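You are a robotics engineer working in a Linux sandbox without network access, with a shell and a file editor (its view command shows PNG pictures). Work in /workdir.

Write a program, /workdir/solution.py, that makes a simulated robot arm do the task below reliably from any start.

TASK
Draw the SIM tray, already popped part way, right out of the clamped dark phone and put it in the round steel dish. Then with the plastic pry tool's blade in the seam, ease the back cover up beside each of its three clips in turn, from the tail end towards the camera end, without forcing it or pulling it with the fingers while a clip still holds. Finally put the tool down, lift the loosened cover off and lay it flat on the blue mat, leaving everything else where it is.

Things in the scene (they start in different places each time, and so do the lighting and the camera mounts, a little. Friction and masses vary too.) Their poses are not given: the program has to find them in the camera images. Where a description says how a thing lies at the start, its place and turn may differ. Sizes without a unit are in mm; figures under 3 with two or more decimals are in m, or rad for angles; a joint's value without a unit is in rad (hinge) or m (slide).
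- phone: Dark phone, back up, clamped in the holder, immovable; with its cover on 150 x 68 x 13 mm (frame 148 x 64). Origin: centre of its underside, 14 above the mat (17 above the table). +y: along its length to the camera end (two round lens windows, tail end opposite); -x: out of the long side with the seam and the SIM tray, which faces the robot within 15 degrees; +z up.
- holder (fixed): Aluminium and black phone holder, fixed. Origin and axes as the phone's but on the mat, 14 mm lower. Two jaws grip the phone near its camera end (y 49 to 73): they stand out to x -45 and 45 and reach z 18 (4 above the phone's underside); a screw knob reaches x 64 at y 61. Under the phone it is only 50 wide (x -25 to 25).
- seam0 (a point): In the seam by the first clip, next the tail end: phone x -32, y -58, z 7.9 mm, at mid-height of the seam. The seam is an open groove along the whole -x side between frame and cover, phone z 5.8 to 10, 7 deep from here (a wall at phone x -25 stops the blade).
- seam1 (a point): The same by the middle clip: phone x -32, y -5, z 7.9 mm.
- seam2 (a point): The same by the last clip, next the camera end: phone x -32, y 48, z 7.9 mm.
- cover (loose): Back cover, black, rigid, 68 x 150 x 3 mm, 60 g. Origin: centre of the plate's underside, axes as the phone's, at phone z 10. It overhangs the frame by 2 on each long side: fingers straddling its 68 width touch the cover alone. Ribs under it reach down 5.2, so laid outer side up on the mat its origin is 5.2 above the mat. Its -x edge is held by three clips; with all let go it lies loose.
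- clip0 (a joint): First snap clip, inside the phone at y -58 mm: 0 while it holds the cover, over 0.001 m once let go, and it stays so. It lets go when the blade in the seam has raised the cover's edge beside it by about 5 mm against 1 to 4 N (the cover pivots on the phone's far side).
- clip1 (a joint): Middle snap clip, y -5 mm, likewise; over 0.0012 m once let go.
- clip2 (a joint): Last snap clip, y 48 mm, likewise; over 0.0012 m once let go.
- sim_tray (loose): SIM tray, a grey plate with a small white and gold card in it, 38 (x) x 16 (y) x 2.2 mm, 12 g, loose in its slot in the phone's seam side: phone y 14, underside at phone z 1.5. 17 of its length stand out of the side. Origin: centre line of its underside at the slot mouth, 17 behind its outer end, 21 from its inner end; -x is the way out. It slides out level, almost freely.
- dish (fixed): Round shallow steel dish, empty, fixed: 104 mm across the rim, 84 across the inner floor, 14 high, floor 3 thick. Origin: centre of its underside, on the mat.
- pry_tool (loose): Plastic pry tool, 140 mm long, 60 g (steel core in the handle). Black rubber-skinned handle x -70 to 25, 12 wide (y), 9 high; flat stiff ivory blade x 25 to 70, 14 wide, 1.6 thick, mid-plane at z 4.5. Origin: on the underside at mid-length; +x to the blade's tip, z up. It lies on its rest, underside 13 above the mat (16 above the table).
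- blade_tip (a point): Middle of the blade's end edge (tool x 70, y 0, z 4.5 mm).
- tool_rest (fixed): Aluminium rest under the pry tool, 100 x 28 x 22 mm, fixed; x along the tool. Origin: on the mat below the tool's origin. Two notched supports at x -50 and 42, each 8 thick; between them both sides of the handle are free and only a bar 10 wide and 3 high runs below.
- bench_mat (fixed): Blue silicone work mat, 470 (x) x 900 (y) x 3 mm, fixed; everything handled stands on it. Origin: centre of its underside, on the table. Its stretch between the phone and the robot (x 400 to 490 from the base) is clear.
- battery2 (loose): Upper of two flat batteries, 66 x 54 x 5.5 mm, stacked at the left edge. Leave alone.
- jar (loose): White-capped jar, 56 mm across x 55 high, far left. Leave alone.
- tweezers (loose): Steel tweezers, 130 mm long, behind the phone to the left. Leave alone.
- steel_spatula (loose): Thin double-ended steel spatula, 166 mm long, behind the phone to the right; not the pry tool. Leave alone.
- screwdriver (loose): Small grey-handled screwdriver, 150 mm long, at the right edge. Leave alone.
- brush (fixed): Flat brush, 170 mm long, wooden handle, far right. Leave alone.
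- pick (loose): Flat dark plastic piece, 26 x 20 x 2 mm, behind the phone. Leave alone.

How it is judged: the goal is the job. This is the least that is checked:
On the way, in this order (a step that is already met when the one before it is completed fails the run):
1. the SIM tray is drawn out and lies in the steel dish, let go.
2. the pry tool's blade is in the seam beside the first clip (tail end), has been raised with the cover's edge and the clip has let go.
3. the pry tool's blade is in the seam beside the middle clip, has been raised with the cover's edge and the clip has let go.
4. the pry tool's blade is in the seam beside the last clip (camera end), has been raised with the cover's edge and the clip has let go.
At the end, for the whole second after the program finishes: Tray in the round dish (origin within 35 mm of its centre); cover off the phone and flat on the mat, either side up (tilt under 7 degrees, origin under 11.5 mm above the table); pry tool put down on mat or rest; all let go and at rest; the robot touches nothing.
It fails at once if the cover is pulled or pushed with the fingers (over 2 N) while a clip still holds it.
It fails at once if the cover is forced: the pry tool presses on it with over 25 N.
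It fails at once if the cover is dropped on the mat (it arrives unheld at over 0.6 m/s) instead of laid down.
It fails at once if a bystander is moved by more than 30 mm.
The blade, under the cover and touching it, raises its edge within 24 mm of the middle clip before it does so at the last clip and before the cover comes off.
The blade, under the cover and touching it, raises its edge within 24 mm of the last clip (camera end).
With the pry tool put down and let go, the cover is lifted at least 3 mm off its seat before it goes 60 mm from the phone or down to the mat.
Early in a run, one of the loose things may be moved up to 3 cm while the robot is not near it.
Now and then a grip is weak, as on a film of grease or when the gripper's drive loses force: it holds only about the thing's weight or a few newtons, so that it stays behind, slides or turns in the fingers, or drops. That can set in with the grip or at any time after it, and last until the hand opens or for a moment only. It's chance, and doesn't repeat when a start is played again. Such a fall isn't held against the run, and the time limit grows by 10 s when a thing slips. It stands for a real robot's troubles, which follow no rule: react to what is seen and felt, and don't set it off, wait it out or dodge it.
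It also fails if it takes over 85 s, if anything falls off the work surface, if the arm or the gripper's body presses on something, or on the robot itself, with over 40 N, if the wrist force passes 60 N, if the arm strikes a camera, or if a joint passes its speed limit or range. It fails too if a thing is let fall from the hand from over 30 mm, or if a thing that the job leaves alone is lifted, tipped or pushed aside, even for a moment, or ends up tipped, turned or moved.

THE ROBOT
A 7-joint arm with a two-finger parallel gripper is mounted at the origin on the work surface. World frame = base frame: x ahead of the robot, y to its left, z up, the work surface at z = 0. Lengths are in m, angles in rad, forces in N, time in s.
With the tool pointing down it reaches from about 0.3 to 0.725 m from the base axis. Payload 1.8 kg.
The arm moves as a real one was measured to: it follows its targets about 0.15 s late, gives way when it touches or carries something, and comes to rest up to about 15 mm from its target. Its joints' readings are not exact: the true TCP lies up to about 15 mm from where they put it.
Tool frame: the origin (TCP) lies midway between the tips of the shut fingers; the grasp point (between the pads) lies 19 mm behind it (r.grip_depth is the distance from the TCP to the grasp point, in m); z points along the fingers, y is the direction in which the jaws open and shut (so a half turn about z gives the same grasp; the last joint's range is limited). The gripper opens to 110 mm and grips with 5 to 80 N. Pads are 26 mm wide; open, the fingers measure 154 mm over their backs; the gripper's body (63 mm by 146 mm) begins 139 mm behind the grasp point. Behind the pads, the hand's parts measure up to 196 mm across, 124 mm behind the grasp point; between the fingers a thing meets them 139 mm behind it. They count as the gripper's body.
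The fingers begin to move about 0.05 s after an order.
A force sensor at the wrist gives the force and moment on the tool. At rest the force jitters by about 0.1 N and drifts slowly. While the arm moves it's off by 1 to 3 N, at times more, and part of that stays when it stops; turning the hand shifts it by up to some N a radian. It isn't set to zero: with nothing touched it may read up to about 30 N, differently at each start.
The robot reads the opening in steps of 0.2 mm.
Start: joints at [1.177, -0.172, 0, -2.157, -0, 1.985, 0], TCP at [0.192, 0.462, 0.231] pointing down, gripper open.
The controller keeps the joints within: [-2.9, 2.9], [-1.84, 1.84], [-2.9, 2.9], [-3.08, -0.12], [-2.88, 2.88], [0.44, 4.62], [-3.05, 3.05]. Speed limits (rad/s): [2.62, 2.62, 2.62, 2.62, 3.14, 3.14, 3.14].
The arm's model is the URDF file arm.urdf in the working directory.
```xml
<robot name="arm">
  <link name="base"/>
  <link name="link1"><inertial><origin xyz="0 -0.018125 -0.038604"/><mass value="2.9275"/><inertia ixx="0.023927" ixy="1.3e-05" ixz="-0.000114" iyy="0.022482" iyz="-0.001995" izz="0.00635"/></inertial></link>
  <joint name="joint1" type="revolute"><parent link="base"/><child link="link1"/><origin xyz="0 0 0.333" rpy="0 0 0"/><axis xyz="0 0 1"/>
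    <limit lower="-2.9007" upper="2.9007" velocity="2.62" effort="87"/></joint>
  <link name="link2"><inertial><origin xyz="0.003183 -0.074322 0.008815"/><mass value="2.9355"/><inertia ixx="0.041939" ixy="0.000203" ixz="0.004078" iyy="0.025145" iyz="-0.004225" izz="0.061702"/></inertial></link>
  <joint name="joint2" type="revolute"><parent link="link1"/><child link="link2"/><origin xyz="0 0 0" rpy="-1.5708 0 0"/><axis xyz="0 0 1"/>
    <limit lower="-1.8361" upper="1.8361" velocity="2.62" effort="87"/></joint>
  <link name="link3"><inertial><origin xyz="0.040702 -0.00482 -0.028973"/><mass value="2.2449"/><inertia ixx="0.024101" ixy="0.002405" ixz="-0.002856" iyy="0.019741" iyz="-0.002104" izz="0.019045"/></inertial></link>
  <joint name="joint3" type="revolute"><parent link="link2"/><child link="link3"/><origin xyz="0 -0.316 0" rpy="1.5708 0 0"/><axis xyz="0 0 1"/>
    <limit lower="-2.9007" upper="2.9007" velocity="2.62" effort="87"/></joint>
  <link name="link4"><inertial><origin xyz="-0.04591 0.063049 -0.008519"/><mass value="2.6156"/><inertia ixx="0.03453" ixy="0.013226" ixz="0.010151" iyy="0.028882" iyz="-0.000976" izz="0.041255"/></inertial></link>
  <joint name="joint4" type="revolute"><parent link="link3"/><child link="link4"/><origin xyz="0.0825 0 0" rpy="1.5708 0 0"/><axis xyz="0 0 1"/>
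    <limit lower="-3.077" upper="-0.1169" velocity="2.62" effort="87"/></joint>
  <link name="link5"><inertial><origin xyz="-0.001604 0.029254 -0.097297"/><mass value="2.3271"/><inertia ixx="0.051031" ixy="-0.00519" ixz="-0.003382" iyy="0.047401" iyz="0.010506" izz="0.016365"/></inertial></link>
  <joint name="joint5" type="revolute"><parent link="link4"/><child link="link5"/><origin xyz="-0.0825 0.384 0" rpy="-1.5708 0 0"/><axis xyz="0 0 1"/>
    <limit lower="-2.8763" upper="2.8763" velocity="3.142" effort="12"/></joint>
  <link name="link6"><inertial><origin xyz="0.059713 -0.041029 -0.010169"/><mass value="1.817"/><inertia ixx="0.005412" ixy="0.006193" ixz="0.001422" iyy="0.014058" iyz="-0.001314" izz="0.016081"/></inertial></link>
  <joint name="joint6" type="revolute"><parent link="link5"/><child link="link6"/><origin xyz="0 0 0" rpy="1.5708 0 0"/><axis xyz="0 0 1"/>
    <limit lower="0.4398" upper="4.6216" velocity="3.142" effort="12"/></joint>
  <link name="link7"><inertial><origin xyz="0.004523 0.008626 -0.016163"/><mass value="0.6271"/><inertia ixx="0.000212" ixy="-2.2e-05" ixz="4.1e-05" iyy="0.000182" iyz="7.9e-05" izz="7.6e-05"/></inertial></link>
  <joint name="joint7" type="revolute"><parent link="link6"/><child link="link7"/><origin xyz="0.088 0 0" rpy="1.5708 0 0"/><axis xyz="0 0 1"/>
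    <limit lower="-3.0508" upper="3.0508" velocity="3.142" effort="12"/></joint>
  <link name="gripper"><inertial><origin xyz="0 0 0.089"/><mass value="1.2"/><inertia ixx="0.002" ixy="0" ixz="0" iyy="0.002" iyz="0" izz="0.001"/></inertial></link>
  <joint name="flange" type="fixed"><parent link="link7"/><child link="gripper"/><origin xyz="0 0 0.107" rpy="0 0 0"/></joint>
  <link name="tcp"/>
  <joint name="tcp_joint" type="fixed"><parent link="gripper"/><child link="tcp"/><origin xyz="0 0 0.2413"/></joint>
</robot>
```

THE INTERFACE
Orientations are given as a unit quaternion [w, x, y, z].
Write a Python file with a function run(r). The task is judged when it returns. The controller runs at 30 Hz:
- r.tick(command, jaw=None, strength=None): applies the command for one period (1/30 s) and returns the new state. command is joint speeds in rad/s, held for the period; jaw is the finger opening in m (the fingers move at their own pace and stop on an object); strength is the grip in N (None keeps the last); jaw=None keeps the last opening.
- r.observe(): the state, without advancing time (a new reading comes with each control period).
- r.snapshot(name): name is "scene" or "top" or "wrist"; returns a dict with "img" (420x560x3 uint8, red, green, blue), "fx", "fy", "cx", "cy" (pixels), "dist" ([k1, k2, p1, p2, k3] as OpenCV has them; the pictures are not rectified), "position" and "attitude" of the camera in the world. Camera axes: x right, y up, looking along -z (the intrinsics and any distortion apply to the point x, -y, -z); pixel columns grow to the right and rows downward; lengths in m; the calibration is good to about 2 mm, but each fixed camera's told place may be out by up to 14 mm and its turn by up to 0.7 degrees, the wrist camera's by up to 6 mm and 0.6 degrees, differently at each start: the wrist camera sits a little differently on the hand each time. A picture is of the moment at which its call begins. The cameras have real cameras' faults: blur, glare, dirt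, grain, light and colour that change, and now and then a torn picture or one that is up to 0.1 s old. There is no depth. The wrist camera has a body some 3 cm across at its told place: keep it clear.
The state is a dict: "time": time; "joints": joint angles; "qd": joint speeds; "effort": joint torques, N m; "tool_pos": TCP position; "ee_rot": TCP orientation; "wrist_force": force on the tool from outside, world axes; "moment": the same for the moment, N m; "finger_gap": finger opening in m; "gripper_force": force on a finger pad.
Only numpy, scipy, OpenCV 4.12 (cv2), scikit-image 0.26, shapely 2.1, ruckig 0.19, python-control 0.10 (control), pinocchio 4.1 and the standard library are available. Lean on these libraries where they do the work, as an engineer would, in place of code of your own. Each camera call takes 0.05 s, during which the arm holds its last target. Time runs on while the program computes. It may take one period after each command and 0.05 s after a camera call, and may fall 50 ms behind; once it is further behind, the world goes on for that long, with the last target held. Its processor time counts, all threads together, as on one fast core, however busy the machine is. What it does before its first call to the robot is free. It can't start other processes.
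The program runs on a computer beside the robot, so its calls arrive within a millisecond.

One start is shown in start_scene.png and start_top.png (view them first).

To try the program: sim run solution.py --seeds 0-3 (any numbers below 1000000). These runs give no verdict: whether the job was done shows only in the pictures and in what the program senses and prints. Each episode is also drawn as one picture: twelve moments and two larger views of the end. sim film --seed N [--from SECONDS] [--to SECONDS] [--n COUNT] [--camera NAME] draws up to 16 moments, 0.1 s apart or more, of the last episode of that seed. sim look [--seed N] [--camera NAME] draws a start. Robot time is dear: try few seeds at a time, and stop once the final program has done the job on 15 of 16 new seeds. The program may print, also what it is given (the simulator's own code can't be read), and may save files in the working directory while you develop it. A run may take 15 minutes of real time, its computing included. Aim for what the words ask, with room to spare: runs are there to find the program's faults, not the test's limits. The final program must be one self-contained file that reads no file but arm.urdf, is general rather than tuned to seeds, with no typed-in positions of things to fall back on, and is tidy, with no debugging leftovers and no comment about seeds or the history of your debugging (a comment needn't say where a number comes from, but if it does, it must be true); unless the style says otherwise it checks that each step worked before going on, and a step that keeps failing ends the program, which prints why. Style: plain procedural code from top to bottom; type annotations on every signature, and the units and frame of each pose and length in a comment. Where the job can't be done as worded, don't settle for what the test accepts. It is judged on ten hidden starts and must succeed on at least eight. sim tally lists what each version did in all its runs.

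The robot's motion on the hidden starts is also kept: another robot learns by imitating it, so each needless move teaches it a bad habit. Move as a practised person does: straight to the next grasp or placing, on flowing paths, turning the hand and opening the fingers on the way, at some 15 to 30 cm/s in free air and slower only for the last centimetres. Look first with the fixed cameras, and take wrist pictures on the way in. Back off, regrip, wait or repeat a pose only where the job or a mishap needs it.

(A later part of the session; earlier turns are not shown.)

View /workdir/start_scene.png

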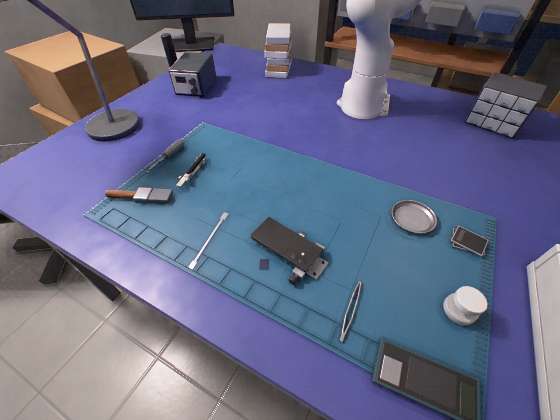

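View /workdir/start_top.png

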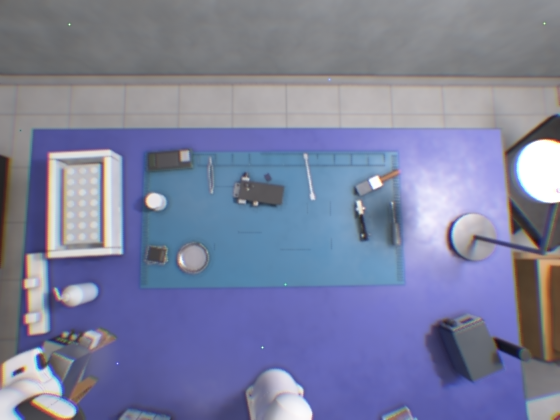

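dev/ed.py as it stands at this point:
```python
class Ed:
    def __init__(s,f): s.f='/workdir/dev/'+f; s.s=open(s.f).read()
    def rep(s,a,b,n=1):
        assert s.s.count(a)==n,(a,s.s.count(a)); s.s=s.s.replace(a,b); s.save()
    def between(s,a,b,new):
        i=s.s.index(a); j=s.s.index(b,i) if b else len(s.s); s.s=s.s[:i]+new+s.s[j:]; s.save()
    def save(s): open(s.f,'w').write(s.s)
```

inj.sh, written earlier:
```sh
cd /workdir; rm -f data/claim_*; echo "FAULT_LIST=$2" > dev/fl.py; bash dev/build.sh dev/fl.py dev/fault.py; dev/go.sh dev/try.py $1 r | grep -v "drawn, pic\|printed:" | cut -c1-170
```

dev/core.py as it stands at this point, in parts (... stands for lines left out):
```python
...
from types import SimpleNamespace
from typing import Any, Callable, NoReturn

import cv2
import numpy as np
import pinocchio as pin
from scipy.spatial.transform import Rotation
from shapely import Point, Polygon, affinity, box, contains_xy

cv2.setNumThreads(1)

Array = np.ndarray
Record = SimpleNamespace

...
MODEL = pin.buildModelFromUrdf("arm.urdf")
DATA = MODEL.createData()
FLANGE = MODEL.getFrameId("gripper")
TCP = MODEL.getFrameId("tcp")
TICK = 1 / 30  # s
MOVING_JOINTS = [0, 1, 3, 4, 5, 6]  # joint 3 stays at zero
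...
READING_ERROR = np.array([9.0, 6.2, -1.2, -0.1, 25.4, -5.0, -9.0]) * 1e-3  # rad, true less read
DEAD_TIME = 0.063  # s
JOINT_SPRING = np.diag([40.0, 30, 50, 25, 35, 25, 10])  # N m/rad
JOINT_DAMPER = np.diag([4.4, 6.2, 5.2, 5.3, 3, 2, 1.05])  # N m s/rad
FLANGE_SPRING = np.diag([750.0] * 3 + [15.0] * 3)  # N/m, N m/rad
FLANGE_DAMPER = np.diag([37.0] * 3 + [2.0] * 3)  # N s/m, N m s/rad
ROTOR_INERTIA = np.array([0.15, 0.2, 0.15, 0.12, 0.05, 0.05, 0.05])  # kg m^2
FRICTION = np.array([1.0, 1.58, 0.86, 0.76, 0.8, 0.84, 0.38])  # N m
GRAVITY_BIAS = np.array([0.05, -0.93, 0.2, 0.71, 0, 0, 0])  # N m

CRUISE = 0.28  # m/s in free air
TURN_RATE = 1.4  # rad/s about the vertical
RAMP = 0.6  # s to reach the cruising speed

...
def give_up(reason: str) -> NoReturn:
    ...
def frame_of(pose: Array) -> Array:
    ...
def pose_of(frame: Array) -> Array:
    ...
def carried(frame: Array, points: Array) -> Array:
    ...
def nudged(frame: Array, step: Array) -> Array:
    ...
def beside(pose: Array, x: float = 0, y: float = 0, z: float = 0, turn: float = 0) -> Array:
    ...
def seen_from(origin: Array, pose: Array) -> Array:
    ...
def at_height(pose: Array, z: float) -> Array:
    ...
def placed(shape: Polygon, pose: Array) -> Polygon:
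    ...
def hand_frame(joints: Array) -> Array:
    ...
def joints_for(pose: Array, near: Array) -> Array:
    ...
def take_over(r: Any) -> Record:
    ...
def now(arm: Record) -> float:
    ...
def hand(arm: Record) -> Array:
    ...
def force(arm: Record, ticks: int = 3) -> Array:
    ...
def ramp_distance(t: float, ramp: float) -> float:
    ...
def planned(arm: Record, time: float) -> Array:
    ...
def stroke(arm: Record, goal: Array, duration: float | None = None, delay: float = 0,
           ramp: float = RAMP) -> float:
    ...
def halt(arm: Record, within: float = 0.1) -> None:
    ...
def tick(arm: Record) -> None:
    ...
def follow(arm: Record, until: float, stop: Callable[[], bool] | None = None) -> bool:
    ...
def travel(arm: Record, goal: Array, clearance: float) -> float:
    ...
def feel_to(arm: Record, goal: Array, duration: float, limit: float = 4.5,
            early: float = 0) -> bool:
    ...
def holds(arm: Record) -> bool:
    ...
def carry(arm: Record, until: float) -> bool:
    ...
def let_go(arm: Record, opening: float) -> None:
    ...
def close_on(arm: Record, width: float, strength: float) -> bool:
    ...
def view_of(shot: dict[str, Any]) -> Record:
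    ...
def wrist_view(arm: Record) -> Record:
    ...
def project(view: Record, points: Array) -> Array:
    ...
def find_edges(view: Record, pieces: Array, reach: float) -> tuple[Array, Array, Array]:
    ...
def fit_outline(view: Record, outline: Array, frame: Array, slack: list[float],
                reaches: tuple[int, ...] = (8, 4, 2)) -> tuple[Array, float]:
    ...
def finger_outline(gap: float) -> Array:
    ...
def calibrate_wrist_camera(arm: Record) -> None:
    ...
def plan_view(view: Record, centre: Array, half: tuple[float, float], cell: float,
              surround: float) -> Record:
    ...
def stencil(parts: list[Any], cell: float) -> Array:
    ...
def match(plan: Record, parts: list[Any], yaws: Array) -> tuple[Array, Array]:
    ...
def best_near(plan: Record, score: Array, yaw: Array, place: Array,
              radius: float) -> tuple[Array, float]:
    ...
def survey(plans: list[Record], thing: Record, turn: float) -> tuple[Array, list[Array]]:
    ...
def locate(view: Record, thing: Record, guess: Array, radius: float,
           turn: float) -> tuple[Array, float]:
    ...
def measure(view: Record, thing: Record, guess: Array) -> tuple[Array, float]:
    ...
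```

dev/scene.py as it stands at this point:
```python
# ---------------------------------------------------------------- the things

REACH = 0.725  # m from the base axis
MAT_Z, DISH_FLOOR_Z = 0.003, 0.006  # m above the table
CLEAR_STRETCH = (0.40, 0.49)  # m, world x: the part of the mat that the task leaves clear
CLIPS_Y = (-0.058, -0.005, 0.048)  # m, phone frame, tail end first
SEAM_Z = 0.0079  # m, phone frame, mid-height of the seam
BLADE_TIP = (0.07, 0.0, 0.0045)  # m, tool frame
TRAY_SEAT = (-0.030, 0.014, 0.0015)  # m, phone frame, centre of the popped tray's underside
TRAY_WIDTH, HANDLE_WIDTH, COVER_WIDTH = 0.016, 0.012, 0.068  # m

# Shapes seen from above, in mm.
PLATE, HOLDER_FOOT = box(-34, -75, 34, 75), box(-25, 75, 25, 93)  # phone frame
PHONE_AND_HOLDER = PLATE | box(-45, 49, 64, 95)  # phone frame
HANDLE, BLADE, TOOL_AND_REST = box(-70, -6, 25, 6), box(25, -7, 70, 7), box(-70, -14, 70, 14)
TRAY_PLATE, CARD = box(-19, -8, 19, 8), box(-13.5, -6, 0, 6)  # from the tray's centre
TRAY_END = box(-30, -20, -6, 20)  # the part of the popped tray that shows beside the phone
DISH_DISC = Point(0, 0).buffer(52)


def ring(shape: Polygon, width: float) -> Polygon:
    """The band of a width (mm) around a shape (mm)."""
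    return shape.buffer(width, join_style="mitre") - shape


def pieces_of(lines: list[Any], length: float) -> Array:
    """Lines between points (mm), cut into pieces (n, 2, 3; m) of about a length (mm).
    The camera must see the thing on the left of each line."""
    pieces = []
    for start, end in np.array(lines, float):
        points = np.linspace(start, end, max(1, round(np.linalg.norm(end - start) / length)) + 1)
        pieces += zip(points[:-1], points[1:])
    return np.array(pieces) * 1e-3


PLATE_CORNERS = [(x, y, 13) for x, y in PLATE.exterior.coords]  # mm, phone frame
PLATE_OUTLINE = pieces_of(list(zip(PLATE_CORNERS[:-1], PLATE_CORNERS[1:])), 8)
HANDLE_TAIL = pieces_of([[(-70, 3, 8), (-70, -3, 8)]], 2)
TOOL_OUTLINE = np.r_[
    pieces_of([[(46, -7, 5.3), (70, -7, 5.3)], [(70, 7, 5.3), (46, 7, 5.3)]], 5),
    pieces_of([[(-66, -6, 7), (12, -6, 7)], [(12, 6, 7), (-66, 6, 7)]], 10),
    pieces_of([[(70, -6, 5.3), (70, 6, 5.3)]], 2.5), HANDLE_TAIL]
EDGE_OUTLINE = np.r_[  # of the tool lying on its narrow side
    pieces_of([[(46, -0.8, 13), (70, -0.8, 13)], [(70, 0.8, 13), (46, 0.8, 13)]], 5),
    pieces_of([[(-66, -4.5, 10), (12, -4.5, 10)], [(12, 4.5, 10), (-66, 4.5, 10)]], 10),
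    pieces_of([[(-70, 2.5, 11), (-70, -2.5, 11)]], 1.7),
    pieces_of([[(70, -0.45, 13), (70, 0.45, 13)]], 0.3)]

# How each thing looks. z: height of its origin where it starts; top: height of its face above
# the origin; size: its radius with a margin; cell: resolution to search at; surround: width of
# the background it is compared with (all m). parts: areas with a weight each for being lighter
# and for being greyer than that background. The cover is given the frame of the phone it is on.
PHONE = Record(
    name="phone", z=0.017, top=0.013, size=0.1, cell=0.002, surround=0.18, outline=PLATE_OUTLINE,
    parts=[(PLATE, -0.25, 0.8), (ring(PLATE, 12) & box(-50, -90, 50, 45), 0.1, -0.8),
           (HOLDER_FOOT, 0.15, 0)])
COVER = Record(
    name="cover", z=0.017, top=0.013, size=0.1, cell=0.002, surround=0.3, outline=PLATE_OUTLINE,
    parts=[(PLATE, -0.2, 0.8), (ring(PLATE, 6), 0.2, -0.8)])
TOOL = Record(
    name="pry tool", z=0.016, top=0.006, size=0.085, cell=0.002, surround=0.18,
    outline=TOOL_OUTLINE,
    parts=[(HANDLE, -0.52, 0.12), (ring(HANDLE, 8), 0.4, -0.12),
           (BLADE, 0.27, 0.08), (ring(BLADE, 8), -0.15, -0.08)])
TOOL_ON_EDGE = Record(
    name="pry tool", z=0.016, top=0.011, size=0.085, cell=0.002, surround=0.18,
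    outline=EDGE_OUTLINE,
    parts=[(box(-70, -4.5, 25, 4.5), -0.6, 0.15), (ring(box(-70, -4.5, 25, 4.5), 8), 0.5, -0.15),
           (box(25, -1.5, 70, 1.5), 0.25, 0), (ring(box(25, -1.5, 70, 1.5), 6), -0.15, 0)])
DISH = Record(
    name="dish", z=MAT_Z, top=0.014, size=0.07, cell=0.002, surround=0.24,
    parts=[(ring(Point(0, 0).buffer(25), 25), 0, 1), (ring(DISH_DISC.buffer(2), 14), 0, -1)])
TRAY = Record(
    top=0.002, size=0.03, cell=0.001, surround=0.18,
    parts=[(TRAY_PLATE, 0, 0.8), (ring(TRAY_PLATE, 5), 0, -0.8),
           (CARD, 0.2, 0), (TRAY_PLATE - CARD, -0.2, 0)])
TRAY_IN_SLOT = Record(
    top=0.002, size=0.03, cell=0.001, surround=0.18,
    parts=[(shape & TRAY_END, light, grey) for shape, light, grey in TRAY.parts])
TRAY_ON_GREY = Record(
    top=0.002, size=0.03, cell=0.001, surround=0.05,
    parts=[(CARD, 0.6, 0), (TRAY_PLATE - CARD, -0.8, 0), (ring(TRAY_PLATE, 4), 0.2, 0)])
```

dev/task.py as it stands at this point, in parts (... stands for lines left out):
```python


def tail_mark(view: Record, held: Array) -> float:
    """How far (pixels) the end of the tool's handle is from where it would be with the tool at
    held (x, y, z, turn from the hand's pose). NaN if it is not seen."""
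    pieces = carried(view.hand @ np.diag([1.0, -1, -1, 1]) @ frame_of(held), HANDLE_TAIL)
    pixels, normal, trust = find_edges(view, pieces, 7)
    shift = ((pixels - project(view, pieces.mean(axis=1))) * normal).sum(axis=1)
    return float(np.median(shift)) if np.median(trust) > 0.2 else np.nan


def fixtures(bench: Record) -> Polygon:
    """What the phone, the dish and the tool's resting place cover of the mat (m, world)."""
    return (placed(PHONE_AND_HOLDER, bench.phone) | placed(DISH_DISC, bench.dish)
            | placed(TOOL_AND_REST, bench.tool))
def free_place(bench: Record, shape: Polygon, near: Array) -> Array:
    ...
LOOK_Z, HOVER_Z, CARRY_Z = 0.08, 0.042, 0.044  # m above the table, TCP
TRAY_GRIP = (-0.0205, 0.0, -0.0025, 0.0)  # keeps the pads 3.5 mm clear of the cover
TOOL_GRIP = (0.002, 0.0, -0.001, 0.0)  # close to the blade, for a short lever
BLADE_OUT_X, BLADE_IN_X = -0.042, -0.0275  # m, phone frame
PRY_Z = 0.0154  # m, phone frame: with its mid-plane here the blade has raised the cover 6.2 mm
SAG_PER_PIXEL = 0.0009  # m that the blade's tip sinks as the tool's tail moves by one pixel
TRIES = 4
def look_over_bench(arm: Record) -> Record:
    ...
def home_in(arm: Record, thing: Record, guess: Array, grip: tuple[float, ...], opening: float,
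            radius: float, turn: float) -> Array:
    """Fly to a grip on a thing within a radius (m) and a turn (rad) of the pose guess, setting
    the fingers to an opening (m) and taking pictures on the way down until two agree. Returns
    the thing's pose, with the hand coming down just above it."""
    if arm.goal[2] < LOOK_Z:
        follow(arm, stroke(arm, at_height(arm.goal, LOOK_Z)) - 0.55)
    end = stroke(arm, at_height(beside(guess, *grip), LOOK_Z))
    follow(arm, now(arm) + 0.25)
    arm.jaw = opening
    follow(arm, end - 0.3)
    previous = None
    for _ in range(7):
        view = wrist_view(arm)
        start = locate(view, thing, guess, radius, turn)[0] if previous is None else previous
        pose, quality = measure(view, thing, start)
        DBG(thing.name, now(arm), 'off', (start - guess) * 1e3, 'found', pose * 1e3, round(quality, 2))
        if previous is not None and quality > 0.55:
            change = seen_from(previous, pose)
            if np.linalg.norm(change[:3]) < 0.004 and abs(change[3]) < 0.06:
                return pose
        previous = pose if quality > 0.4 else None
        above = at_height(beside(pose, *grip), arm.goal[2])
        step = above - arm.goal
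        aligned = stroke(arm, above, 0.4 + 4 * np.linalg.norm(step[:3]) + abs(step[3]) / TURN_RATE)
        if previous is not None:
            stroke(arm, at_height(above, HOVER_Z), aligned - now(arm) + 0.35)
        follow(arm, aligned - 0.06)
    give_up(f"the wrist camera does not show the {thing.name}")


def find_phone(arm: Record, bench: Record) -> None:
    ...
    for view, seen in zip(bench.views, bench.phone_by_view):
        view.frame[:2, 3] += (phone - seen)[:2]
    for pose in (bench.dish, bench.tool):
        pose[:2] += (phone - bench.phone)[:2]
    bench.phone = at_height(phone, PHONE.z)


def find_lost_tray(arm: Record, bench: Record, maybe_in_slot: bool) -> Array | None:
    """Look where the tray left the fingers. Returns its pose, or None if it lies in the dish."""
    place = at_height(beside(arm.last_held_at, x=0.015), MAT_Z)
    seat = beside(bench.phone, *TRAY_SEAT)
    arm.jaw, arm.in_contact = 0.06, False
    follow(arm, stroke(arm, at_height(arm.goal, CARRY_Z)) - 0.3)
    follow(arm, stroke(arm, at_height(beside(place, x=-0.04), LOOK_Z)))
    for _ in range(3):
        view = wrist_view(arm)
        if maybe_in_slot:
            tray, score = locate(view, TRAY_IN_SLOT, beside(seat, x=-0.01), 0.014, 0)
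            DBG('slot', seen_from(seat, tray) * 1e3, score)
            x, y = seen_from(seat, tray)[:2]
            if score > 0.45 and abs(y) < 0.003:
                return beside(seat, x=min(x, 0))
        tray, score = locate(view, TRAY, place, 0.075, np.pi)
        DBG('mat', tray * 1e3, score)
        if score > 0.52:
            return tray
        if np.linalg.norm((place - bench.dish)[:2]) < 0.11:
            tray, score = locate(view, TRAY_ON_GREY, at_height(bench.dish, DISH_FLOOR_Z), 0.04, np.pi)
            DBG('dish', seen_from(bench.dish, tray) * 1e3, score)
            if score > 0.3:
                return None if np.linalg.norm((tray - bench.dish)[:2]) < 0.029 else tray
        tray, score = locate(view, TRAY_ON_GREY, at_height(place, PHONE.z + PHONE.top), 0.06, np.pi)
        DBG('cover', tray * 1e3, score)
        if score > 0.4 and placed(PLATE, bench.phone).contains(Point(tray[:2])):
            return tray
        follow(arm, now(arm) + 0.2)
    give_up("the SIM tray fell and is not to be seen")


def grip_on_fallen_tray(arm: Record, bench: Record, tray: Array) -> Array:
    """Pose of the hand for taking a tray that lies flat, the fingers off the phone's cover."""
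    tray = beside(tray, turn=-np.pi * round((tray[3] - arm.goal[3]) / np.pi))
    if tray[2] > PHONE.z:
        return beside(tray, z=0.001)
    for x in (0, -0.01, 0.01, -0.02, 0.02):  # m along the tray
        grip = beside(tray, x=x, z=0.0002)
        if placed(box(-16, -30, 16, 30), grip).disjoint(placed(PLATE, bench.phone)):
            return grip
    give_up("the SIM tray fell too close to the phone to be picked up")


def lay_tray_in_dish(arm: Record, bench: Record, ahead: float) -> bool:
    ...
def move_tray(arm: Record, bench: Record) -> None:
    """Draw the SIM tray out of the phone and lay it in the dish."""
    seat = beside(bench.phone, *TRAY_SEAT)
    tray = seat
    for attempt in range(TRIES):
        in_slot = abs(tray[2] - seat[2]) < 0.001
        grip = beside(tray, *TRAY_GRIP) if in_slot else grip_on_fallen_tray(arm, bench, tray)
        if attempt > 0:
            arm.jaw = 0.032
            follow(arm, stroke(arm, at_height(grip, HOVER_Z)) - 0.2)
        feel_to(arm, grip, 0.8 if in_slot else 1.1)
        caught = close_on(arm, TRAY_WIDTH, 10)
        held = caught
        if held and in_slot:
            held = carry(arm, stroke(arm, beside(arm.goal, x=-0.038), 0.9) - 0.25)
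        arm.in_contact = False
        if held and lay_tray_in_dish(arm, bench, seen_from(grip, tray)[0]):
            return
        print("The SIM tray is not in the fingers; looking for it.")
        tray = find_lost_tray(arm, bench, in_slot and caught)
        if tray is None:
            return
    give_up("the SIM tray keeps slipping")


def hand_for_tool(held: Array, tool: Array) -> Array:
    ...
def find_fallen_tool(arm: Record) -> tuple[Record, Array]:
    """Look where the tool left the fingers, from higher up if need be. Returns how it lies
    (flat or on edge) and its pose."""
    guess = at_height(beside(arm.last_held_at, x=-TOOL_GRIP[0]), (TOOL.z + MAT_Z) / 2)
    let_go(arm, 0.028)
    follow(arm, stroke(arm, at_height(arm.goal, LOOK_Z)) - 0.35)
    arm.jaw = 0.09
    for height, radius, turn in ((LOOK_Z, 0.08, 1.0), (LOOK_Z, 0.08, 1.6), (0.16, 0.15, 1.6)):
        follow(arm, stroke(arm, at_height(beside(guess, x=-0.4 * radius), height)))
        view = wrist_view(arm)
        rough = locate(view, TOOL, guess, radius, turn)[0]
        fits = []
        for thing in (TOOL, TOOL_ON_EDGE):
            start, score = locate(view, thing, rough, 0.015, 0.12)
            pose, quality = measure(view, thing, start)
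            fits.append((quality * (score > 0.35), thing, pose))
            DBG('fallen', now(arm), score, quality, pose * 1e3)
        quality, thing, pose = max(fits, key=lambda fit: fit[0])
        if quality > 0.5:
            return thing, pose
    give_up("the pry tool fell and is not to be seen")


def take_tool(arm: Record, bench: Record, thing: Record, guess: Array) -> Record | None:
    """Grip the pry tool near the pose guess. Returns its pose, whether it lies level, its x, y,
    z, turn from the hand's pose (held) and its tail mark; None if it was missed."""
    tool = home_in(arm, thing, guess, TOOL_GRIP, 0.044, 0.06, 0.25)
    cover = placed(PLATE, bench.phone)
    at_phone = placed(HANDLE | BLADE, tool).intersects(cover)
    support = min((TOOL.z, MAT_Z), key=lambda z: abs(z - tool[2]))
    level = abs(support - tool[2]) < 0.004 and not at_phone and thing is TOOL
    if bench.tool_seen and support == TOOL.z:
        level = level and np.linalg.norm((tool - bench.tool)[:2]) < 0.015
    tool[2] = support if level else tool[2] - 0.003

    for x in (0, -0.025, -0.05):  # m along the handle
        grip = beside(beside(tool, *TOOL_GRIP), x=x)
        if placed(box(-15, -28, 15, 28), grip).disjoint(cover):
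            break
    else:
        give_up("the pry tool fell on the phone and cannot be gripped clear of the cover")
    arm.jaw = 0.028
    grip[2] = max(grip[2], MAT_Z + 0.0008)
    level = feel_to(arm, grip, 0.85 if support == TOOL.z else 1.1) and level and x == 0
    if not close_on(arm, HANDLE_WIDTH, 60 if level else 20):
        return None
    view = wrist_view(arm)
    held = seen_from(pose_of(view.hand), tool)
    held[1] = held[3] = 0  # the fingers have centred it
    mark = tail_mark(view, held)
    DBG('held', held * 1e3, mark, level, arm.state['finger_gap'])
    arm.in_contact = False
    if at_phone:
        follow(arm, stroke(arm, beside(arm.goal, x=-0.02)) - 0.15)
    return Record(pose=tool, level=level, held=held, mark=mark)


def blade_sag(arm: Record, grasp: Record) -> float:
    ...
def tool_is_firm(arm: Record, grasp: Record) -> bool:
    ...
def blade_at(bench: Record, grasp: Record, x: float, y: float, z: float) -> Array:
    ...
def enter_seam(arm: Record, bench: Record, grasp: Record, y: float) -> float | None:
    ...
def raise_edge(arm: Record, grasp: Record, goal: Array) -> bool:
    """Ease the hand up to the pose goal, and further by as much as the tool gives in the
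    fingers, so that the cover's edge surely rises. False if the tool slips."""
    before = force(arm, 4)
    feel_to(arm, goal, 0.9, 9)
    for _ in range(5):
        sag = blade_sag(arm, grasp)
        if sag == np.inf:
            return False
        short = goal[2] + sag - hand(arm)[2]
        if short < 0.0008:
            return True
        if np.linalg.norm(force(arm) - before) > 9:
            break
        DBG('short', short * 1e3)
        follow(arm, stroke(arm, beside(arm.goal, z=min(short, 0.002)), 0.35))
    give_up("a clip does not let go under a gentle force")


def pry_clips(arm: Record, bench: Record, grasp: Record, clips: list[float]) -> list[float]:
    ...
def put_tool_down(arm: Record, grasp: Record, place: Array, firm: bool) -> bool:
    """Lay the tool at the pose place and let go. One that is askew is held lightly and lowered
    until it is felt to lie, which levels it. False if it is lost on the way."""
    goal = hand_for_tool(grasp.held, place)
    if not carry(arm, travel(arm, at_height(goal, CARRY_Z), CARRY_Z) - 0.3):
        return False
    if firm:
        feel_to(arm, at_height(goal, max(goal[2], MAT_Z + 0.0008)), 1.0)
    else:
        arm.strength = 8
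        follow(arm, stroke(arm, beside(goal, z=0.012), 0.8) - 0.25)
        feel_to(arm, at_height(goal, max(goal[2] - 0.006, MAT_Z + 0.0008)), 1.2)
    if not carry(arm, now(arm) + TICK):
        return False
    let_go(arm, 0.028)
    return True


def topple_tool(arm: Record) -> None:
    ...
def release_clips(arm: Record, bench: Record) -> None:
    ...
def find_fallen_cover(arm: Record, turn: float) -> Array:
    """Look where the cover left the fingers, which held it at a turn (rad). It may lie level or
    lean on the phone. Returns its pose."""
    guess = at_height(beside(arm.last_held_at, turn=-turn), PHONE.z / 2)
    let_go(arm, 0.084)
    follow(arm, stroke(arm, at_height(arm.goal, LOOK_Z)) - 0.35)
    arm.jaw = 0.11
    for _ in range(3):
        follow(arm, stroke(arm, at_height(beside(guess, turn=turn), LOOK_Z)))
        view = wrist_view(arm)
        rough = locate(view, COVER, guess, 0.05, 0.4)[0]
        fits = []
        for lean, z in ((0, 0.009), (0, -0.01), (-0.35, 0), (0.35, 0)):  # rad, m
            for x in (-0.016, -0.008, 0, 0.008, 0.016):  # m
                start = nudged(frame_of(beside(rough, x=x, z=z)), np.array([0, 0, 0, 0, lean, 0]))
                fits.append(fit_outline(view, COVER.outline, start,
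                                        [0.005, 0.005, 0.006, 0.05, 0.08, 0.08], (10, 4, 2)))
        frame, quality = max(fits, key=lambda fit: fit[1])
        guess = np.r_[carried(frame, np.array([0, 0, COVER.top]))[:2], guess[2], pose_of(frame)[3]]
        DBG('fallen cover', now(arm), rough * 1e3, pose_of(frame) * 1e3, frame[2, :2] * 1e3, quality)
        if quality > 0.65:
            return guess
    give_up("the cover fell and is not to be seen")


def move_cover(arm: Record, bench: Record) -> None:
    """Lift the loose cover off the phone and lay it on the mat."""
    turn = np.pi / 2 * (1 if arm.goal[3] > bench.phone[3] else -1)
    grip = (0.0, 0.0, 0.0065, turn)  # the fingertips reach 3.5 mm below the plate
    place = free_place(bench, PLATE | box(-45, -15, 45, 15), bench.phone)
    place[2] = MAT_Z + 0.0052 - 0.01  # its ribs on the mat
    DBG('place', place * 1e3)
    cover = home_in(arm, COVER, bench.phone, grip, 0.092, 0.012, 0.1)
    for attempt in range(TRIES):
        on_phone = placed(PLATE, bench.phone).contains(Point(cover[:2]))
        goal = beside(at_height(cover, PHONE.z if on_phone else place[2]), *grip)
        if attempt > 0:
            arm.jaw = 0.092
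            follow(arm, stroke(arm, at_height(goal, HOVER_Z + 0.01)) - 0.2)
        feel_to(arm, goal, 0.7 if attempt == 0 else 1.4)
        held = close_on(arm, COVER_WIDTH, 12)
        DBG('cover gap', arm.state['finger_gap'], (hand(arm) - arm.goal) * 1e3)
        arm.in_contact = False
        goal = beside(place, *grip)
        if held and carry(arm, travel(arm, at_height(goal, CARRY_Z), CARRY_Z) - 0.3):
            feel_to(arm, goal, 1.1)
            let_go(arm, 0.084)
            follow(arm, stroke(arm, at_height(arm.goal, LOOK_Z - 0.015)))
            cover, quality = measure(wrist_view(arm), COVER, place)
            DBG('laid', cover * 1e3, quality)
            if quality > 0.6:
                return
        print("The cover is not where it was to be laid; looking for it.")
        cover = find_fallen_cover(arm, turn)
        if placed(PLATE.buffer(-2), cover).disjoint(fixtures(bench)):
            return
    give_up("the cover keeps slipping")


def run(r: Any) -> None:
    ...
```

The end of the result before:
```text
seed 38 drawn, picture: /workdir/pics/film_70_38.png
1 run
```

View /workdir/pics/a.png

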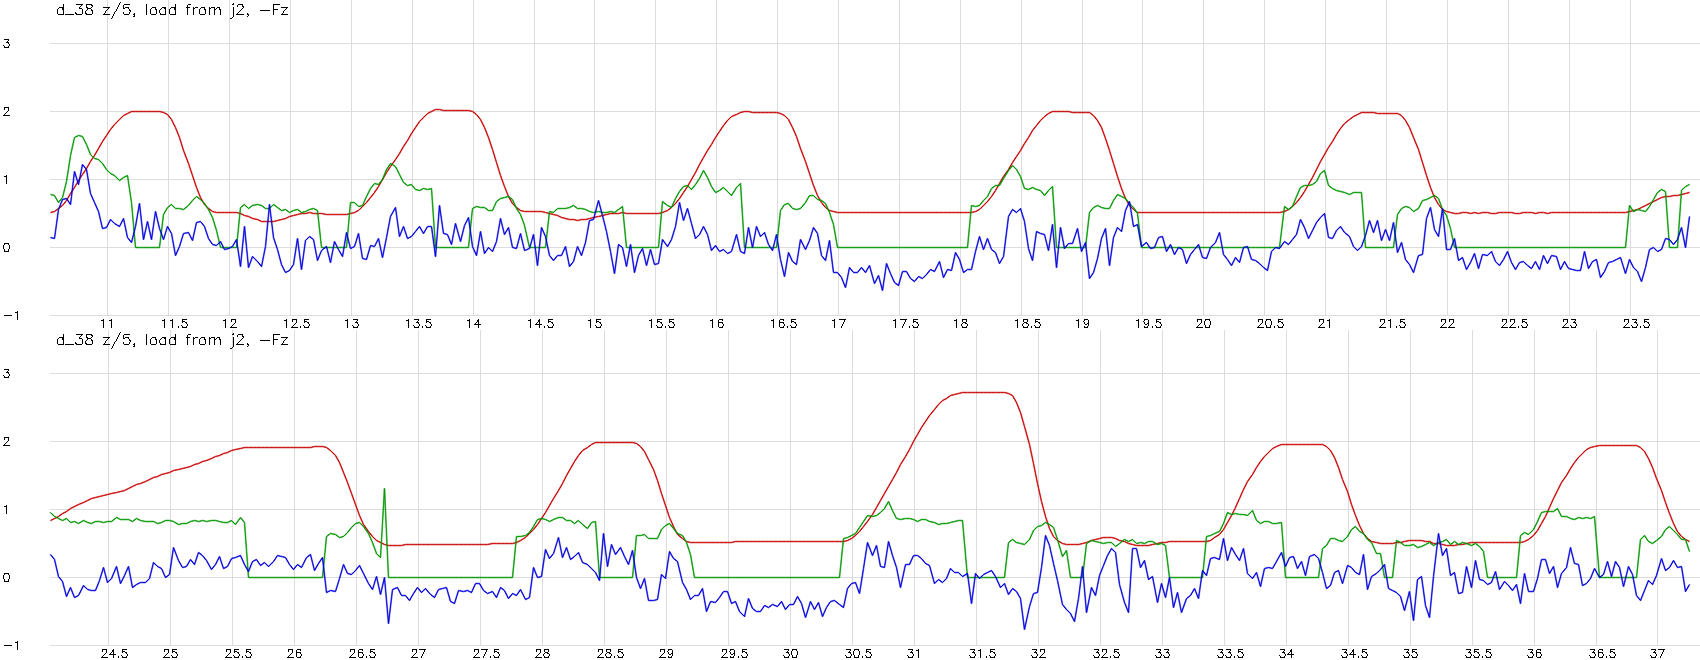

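```bash
cd /workdir/dev; python - <<'E'
from ed import Ed
c=Ed('core.py')
c.rep("0.76, 0.8, 0.84","0.76, 0.95, 0.84")
c.rep("from shapely import Point, Polygon, affinity, box, contains_xy","from shapely import Point, Polygon, affinity, box, contains_xy, shortest_line")
s=Ed('scene.py')
s.rep("HANDLE_TAIL = pieces_of([[(-70, 3, 8), (-70, -3, 8)]], 2)","HANDLE_TAIL = pieces_of([[(-70, 1.8, 8), (-70, -1.8, 8)]], 1.2)")
t=Ed('task.py')
t.between('def tail_mark','    pixels, normal','''def tail_mark(view: Record, held: Array) -> float:
    """How far (pixels) the end of the tool's handle is from where it would be with the tool at
    held (x, y, z, turn from the hand's pose). NaN if it is not seen."""
    tool = view.hand @ np.diag([1.0, -1, -1, 1]) @ frame_of(held)
    camera = carried(np.linalg.inv(tool), view.frame[:3, 3])  # m, tool frame
    between_fingers = [0, np.clip(-0.8 * camera[1], -0.0025, 0.0025), 0]  # m, tool frame
    pieces = carried(tool, HANDLE_TAIL + between_fingers)
''')
t.rep('''    end = stroke(arm, at_height(beside(guess, *grip), LOOK_Z))
''','''    end = stroke(arm, at_height(beside(guess, *grip), LOOK_Z))
    stroke(arm, beside(arm.goal, z=-0.016), 0.8, delay=max(end - now(arm) - 0.55, 0))
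''')
t.between('def find_lost_tray','def grip_on_fallen','''def back_off(arm: Record, opening: float, wide: float) -> None:
    """Open the fingers to an opening (m), rise to look, and open them wide (m) on the way."""
    let_go(arm, opening)
    follow(arm, stroke(arm, at_height(arm.goal, LOOK_Z)) - 0.35)
    arm.jaw = wide


def find_lost_tray(arm: Record, bench: Record, maybe_in_slot: bool) -> Array | None:
    """Look where the tray left the fingers: in its slot, on the mat, in the dish, on the cover.
    Returns the pose of its centre, or None if it lies well inside the dish."""
    place = at_height(beside(arm.last_held_at, x=0.015), MAT_Z)
    seat = beside(bench.phone, *TRAY_SEAT)
    back_off(arm, 0.012, 0.09)
    for height, radius in ((LOOK_Z, 0.07), (LOOK_Z, 0.07), (0.13, 0.12)):
        follow(arm, stroke(arm, at_height(beside(place, x=-0.04), height)))
        view = wrist_view(arm)
        if maybe_in_slot:
            tray, score = locate(view, TRAY_IN_SLOT, beside(seat, x=-0.01), 0.014, 0)
            DBG('slot', seen_from(seat, tray) * 1e3, score)
            x, y = seen_from(seat, tray)[:2]
            if score > 0.55 and abs(y) < 0.003:
                return beside(seat, x=min(x, 0))
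        tray, score = locate(view, TRAY, place, radius, np.pi)
        DBG('mat', tray * 1e3, score)
        if score > 0.52:
            return tray
        if np.linalg.norm((place - bench.dish)[:2]) < radius + 0.04:
            dish, score = locate(view, DISH, bench.dish, 0.02, 0)
            dish = at_height(dish if score > 0.3 else bench.dish, DISH_FLOOR_Z)
            tray, score = locate(view, TRAY_ON_GREY, dish, 0.04, np.pi)
            DBG('dish', seen_from(dish, tray) * 1e3, score)
            if score > 0.45:
                return None if np.linalg.norm((tray - dish)[:2]) < 0.03 else tray
        on_cover = at_height(place, PHONE.z + PHONE.top)
        tray, score = locate(view, TRAY_ON_GREY, on_cover, radius, np.pi)
        DBG('cover', tray * 1e3, score)
        if score > 0.45 and placed(PLATE.buffer(-4), bench.phone).contains(Point(tray[:2])):
            return tray
    give_up("the SIM tray fell and is not to be seen")


''')
t.rep("    if tray[2] > PHONE.z:\n        return beside(tray, z=0.001)","    if tray[2] > PHONE.z:\n        return beside(tray, z=0.0009)")
t.rep('''        if held and in_slot:
            held = carry(arm, stroke(arm, beside(arm.goal, x=-0.038), 0.9) - 0.25)
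''','''        if held and tray[2] < COVER_Z and placed(TRAY_PLATE.buffer(5), tray).intersects(cover):
            edge, fingers = np.array(shortest_line(cover, Point(grip[:2])).coords)
            out = 0.038 * (fingers - edge) / np.linalg.norm(fingers - edge)  # m, world x, y
            held = carry(arm, stroke(arm, arm.goal + np.r_[out, 0, 0], 0.9) - 0.3)
''')
t.rep("    tray = seat\n","    cover = placed(PLATE, bench.phone)\n    tray = seat\n")
t.rep("if tray[2] > PHONE.z:","if tray[2] > COVER_Z:")
s.rep("MAT_Z, DISH_FLOOR_Z = 0.003, 0.006  # m above the table","MAT_Z, DISH_FLOOR_Z, COVER_Z = 0.003, 0.006, 0.027  # m above the table; the seated cover's underside")
t.rep('''    let_go(arm, 0.028)
    follow(arm, stroke(arm, at_height(arm.goal, LOOK_Z)) - 0.35)
    arm.jaw = 0.09
''','''    back_off(arm, 0.028, 0.09)
''')
t.rep('''    let_go(arm, 0.084)
    follow(arm, stroke(arm, at_height(arm.goal, LOOK_Z)) - 0.35)
    arm.jaw = 0.11
''','''    back_off(arm, 0.084, 0.11)
''')
t.rep('''    view = wrist_view(arm)
    held = seen_from(pose_of(view.hand), tool)
    held[1] = held[3] = 0  # the fingers have centred it
    mark = tail_mark(view, held)
''','''    held = seen_from(hand(arm), tool)
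    held[1] = held[3] = 0  # the fingers have centred it
    for _ in range(3):
        mark = tail_mark(wrist_view(arm), held)
        if abs(mark) < 2:
            break
''')
t.rep("feel_to(arm, goal, 0.9, 9)","feel_to(arm, goal, 1.2, 9)")
E
cd ..; bash dev/inj.sh 12-17 "[[(3,.2,.3,.0695)],[(3,1.0,.12,.0695)],[(2,1.3,.15,.0135)],[(2,5.,.5,.0135)],[(2,.3,30,.0122)],[(1,1.9,.12,.018),(4,1.35,.12,.0695)]]"
```

```text
seed 12: ran (34.2 s, 0.28 s of it while the program computed)
  peaks (forces smoothed over 0.04 s; joint_speed as a share of its limit): {'wrist_N': 1.9, 'joint_speed': 0.55}
    FAULTS [(3, 1.0, 0.12, 0.0695)]
    phone 2.775 off [  0.  -2.   0. -50.] found [ 621.5   55.    16.2 -159.5] 0.74
    phone 3.2583 off [ -0.4  -1.4  -0.8 -19.5] found [ 621.2   54.9   17.1 -160.3] 0.91
    dish [ 482.2 -312.9    3.  -160.3] [ 482.2 -322.9    3.  -160.3] 0.6869
    pry tool 11.4917 off [-8.  0.  0.  0.] found [ 513.8  222.6   15.9 -160.9] 0.65
    pry tool 11.975 off [ -6.2   0.7  -0.1 -20.9] found [ 513.8  222.6   16.1 -149.5] 0.97
    held [-1.5  0.   1.1  0. ] -0.3443 True 0.0088
    sag 13.8417 -0.162
    sag 15.5917 -0.0578
    sag 17.675 0.0573
    sag 20.3917 0.0566
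    sag 23.1083 0.0479
    place [ 488.    54.    -1.8 -160.3]
    cover 28.2583 off [0. 0. 0. 0.] found [ 620.9   54.4   18.2 -157.3] 0.81
    cover 28.7083 off [-0.3 -0.5  1.2  2.9] found [ 620.9   54.2   18.1 -158.6] 0.98
    cover gap 0.0654 [ 0.1 -0.2 -0.1  1.1]
    The cover is not where it was to be laid; looking for it.
    fallen cover 32.6667 [ 537.2   62.     8.5 -109.3] [ 536.2   56.6   -0.8 -109.5] [ 0.1 14.3] 0.9815
    Done.
seed 13: ran (47.91 s, 0.44 s of it while the program computed)
  peaks (forces smoothed over 0.04 s; joint_speed as a share of its limit): {'wrist_N': 1.9, 'joint_speed': 0.54}
    FAULTS [(3, 0.2, 0.3, 0.0695)]
    phone 2.9 off [ 0. -2.  0.  0.] found [ 652.7   29.4   15.5 -118.5] 0.89
    phone 3.3833 off [-1.8 -0.7 -1.5 21.5] found [ 652.1   29.2   14.  -114.5] 0.87
    dish [ 542.7 -196.9    3.  -114.5] [ 542.7 -198.9    3.  -114.5] 0.6856
    pry tool 10.5167 off [-2.  -2.   0.  58.8] found [512.3 187.7  15.1 -95.9] 0.79
    pry tool 11.0 off [-0.1 -2.8 -0.9 44.1] found [512.2 188.3  15.2 -96.3] 0.94
    held [-2.1  0.   1.   0. ] 0.1118 True 0.0088
    sag 12.8667 -0.1735
    sag 14.6167 -0.1325
    sag 16.7 1.2862
    short 1.1198
    The pry tool is not firmly in the fingers; taking it again.
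    fallen 19.0667 0.752 1.0 [ 524.6  -16.5    2.5 -135.8]
    fallen 19.0667 0.6223 0.4688 [ 524.4  -18.9   -0.1 -199.4]
    pry tool 19.5167 off [-2.  0.  0.  0.] found [ 524.5  -16.5    2.3 -135.7] 1.0
    pry tool 19.9667 off [-0.1 -0.  -0.3  0.1] found [ 524.3  -16.4    2.4 -136.3] 1.0
    held [-2.2  0.  -0.7  0. ] 0.1524 True 0.0045
    sag 22.1 nan
    The pry tool is not firmly in the fingers; taking it again.
    fallen 23.7583 0.7545 1.0 [ 524.6  -16.8    3.1 -139.5]
    fallen 23.7583 0.6139 0.4688 [ 524.9  -18.9    1.4 -220.4]
    pry tool 24.275 off [-2.  0.  0.  0.] found [ 524.8  -16.9    3.2 -140.7] 1.0
    pry tool 24.725 off [ 0.2 -0.1  0.1 -1.2] found [ 524.2  -16.9    2.4 -140.9] 1.0
    held [-1.9  0.  -0.7  0. ] 0.0454 True 0.0043
    sag 26.8583 -0.4196
    sag 27.9417 -0.47
    sag 30.025 0.6202
    short 0.9202
    sag 30.475 0.6255
    sag 33.1917 0.1965
    sag 35.9083 0.1097
    place [ 488.    30.    -1.8 -114.5]
    cover 41.0917 off [0. 0. 0. 0.] found [ 652.9   29.6   18.1 -117.6] 0.91
    cover 41.5417 off [ 0.9  0.4  1.1 -3.1] found [ 653.    29.2   17.4 -113.3] 0.87
    cover gap 0.0636 [ 0.3 -0.  -0.2  0.3]
    laid [ 488.2   28.8   -2.4 -113.7] 0.9815
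    Done.
seed 14: ran (102.24 s, 1.19 s of it while the program computed)
  peaks (forces smoothed over 0.04 s; joint_speed as a share of its limit): {'wrist_N': 23.94, 'joint_speed': 0.42}
    FAULTS [(2, 5.0, 0.5, 0.0135)]
    phone 3.2333 off [  6. -10.   0. -50.] found [670.2 -83.1  17.4 198.3] 0.78
    phone 3.75 off [  6.2  -9.3   0.4 -19.9] found [669.8 -83.2  17.7 197.2] 0.85
    dish [ 442.7 -225.     3.   197.2] [ 436.7 -227.     3.   197.2] 0.6619
    pry tool 11.2833 off [-2.   4.   0.  58.8] found [434.5 322.1  16.7 457. ] 0.82
    pry tool 11.8 off [-1.5  5.7  0.7 37. ] found [434.3 321.7  15.8 452.2] 1.0
    held [-1.6  0.   1.1  0. ] -0.2933 True 0.0088
    sag 13.6667 -0.154
    sag 16.4833 0.0583
    The pry tool is not firmly in the fingers; taking it again.
    fallen 20.475 0.7215 0.8529 [ 579.9 -161.8    3.1  216.1]
    fallen 20.475 0.5655 0.5 [ 579.8 -159.3  -10.   284.9]
    pry tool 20.9917 off [0. 0. 0. 0.] found [ 576.2 -163.6  -15.2  206.6] 0.74
    pry tool 21.475 off [ -3.7  -1.8 -18.3  -9.6] found [ 574.2 -163.9  -15.7  206.9] 0.71
    held [ -2.1   0.  -22.4   0. ] -5.5464 False 0.0097
    The pry tool is not firmly in the fingers; taking it again.
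    fallen 29.275 0.7102 1.0 [441.5 325.8  17.1 451.4]
    fallen 29.275 0.5808 0.5625 [440.1 327.8  13.4 517.5]
    pry tool 29.825 off [0. 0. 0. 0.] found [441.4 325.8  16.8 450.4] 1.0
    pry tool 30.275 off [-0.1 -0.  -0.3 -1. ] found [440.9 325.4  16.  450.5] 1.0
    held [-2.  0.  1.  0.] -0.1218 True 0.0049
    sag 32.1417 -0.4968
    sag 34.9583 -2.6381
    sag 35.075 -2.4996
    blocked 39.175 [ 0.2 -0.3 -4.5  0.4] [-1.8 -1.3  6.8]
    The pry tool is not firmly in the fingers; taking it again.
    fallen 41.2083 0.7124 1.0 [434.1 322.3  16.5 451.8]
    fallen 41.2083 0.5722 0.5 [432.8 324.5  13.  517.7]
    pry tool 41.7583 off [0. 0. 0. 0.] found [434.3 322.4  17.1 451.9] 1.0
    pry tool 42.2083 off [0.2 0.1 0.6 0.2] found [434.  322.2  16.1 451.9] 1.0
    held [-2.  0.  1.  0.] -0.464 True 0.0049
    sag 44.075 -0.4607
    sag 46.8917 -2.737
    sag 47.0083 -2.1149
    blocked 51.075 [ 0.3 -0.3 -5.5  0.4] [-1.9 -1.3  7.5]
    The pry tool is not firmly in the fingers; taking it again.
    fallen 53.0667 0.7146 1.0 [433.9 322.2  16.4 452. ]
    fallen 53.0667 0.5795 0.5 [432.  324.   11.4 531.8]
    pry tool 53.6167 off [0. 0. 0. 0.] found [434.  322.2  17.  452.5] 1.0
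    pry tool 54.0667 off [0.1 0.  0.7 0.5] found [433.7 322.1  16.4 452.2] 1.0
    held [-2.  0.  1.  0.] -0.6424 True 0.0049
    sag 55.9333 -0.487
    sag 58.75 -0.5152
    sag 60.8333 2.5949
    sag 60.95 2.5411
    blocked 65.35 [ 0.2 -0.3 -5.5  0.4] [-1.9 -1.6  7.8]
    The pry tool is not firmly in the fingers; taking it again.
    fallen 67.3333 0.7111 1.0 [434.  322.3  16.1 451.9]
    fallen 67.3333 0.5749 0.5312 [432.7 324.3  12.9 520.6]
    pry tool 67.8833 off [0. 0. 0. 0.] found [434.1 322.3  16.6 452.1] 1.0
    pry tool 68.3333 off [0.1 0.  0.5 0.2] found [433.7 322.1  16.1 451.9] 1.0
    held [-2.  0.  1.  0.] -0.3216 True 0.0049
    sag 70.2 -0.2124
    sag 73.0167 -0.3869
    sag 75.1 -0.2419
    sag 77.8167 -0.3295
    sag 80.5333 -0.2844
    place [494.  -84.   -1.8 197.2]
    cover 87.35 off [0. 0. 0. 0.] found [668.7 -85.4  11.1 196. ] 0.56
    cover 87.8 off [-1.1 -2.2 -5.9 -1.2] found [668.2 -84.4  13.1 197.1] 0.69
    cover gap 0.0772 [3.  3.7 1.3 3.9]
    The cover is not where it was to be laid; looking for it.
    fallen cover 90.6667 [670.8 -87.7   8.5 197.6] [671.8 -90.5  -1.9 194.5] [  3.6 -70.5] 0.7593
    cover gap 0.077 [ 1.8  1.9  1.9 -1.5]
    The cover is not where it was to be laid; looking for it.
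    fallen cover 94.7667 [671.5 -88.1   8.5 194.1] [671.7 -92.   -2.4 197.6] [  4.5 -12.3] 0.6667
    cover gap 0.0626 [-1.3 -0.5  0.4  1.9]
    The cover is not where it was to be laid; looking for it.
    fallen cover 99.0333 [670.6 -88.3   8.5 199.3] [673.2 -88.7   5.5 201.7] [243.6  -8.5] 0.5926
    fallen cover 99.8417 [670.1 -89.3   8.5 201.7] [671.8 -91.3  -3.7 191. ] [ -9.4 -72.3] 0.6481
    fallen cover 100.6333 [671.8 -90.4   8.5 191. ] [671.7 -90.9  -3.2 195.3] [  5.5 -73.4] 0.6296
    Stopped: the cover fell and is not to be seen.
seed 15: ran (39.48 s, 0.28 s of it while the program computed)
  peaks (forces smoothed over 0.04 s; joint_speed as a share of its limit): {'wrist_N': 2.39, 'joint_speed': 0.41}
    FAULTS [(2, 1.3, 0.15, 0.0135)]
    phone 2.8 off [ 2. -2.  0. 50.] found [ 598.2   16.5   17.1 -229. ] 0.81
    phone 3.3167 off [ 2.2 -1.9  0.1 51. ] found [ 598.1   16.3   17.1 -228.4] 0.81
    dish [ 500.5 -163.9    3.  -228.4] [ 496.5 -167.9    3.  -228.4] 0.596
    pry tool 10.4833 off [-6.  2.  0.  0.] found [476.1 268.9  17.  571.8] 0.85
    pry tool 10.9667 off [-4.4  3.6  1.  11.8] found [476.1 268.8  16.3 566.5] 1.0
    held [-1.9  0.   1.1  0. ] 0.0436 True 0.0088
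    sag 12.8333 -0.0252
    The pry tool is not firmly in the fingers; taking it again.
    fallen 15.3583 0.7096 0.9706 [485.8 106.1   3.5 406.2]
    fallen 15.3583 0.566 0.4375 [485.6 105.7  -0.3 430.7]
    pry tool 15.9417 off [0. 0. 0. 0.] found [486.1 106.1   4.4 404.7] 1.0
    pry tool 16.3917 off [ 0.3 -0.   0.8 -1.5] found [486.1 105.9   4.  405.6] 1.0
    held [-2.2  0.  -0.7  0. ] -0.1624 True 0.0086
    sag 18.525 -0.0742
    sag 20.0083 0.0377
    sag 22.0917 0.3948
    sag 24.8083 0.3145
    sag 27.525 0.2424
    place [ 488.    18.    -1.8 -228.4]
    cover 32.875 off [ 0. -2.  0.  0.] found [ 598.3   14.3   16.9 -238.3] 0.85
    cover 33.3583 off [ 0.2 -2.  -0.1 -9.8] found [ 598.2   13.4   15.2 -225.3] 0.89
    cover gap 0.0654 [-0.2  0.1 -0.2  0.1]
    laid [ 488.5   17.4   -3.3 -232.1] 0.8704
    Done.
seed 16: ran (41.62 s, 0.27 s of it while the program computed)
  peaks (forces smoothed over 0.04 s; joint_speed as a share of its limit): {'wrist_N': 2.39, 'joint_speed': 0.32}
    FAULTS [(2, 0.3, 30, 0.0122)]
    phone 2.6 off [2. 6. 0. 0.] found [594.2  95.8  18.7 -74.7] 0.8
    phone 3.0833 off [  1.5   4.9   1.7 -14.3] found [593.2  96.5  14.9 -72.9] 0.83
    dish [ 565.9 -146.9    3.   -72.9] [ 563.9 -156.9    3.   -72.9] 0.6515
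    pry tool 10.65 off [-6.   2.   0.  58.8] found [ 451.8  323.6   15.6 -103.8] 0.82
    pry tool 11.1333 off [-4.5  2.1 -0.4 36.2] found [ 451.6  323.2   15.6 -107.6] 0.97
    held [-1.6  0.   1.1  0. ] -0.0278 True 0.0088
    sag 13.0 nan
    sag 13.1167 nan
    The pry tool is not firmly in the fingers; taking it again.
    fallen 17.2667 0.7136 0.9706 [ 452.2  323.6   16.3 -105.9]
    fallen 17.2667 0.584 0.5625 [452.2 326.   12.8 -41.2]
    pry tool 17.8167 off [-2.  0.  0.  0.] found [ 452.1  323.5   16.1 -105. ] 0.97
    pry tool 18.2667 off [-0.1 -0.1 -0.2  0.9] found [ 451.8  323.5   15.5 -106.1] 1.0
    held [-2.2  0.   1.1  0. ] 0.2456 True 0.0088
    sag 20.1333 -0.1643
    sag 22.15 -0.1522
    sag 24.2333 0.3612
    sag 26.95 0.2737
    sag 29.6667 0.3007
    place [488.   96.   -1.8 -72.9]
    cover 35.0833 off [0. 0. 0. 0.] found [594.   95.9  17.6 -68.4] 0.94
    cover 35.5333 off [ 0.8 -0.6  0.6  4.5] found [594.2  97.2  17.5 -69.6] 0.91
    cover gap 0.0654 [-0.  -0.5 -0.2 -0. ]
    laid [487.9  95.2  -1.4 -73.2] 0.9815
    Done.
seed 17: ran (40.82 s, 0.5 s of it while the program computed)
  peaks (forces smoothed over 0.04 s; joint_speed as a share of its limit): {'wrist_N': 11.72, 'joint_speed': 0.44}
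    FAULTS [(1, 1.9, 0.12, 0.018), (4, 1.35, 0.12, 0.0695)]
    phone 2.925 off [ 6. -4.  0.  0.] found [653.9  10.8  15.6 -60.7] 0.87
    phone 3.4083 off [ 4.7 -3.7 -1.4  3.9] found [654.   11.2  17.1 -58.8] 0.81
    The SIM tray is not in the fingers; looking for it.
    slot [-23.3   4.2   0.   -0. ] -0.0019
    mat [511.5 -78.3   3.  189.3] 0.9035
    dish [ 453.9 -159.6    3.   189.3] [ 449.9 -161.6    3.   189.3] 0.5986
    pry tool 15.3833 off [-2.  0.  0.  0.] found [472.3 238.5  16.1 569.2] 0.79
    pry tool 15.8333 off [0.  0.8 0.1 9.2] found [472.  238.9  15.9 570.4] 0.97
    held [-1.8  0.   1.1  0. ] 0.1678 True 0.0088
    sag 17.7 -0.0665
    sag 19.75 -0.1638
    sag 21.8333 -0.051
    sag 24.55 -0.024
    sag 27.2667 -0.2004
    place [488.   12.   -1.8 -58.8]
    cover 32.65 off [ 0. -2.  0.  0.] found [654.2  10.5  16.4 -58.7] 0.96
    cover 33.1 off [ 0.2 -0.7 -0.6  0.1] found [654.1  10.6  16.2 -59.3] 0.91
    cover gap 0.0654 [ 0.1 -0.6 -0.1  0.7]
    blocked 36.5 [-0.1 -0.3 -5.2 -0.2] [-1.4  0.1  9.1]
    laid [488.2  13.9  -1.3 -56.7] 0.2037
    The cover is not where it was to be laid; looking for it.
    fallen cover 39.2833 [519.3  14.4   8.5 -58.6] [520.6  12.2  -0.1 -59. ] [6.5 5.7] 0.9444
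    Done.
6 run
```

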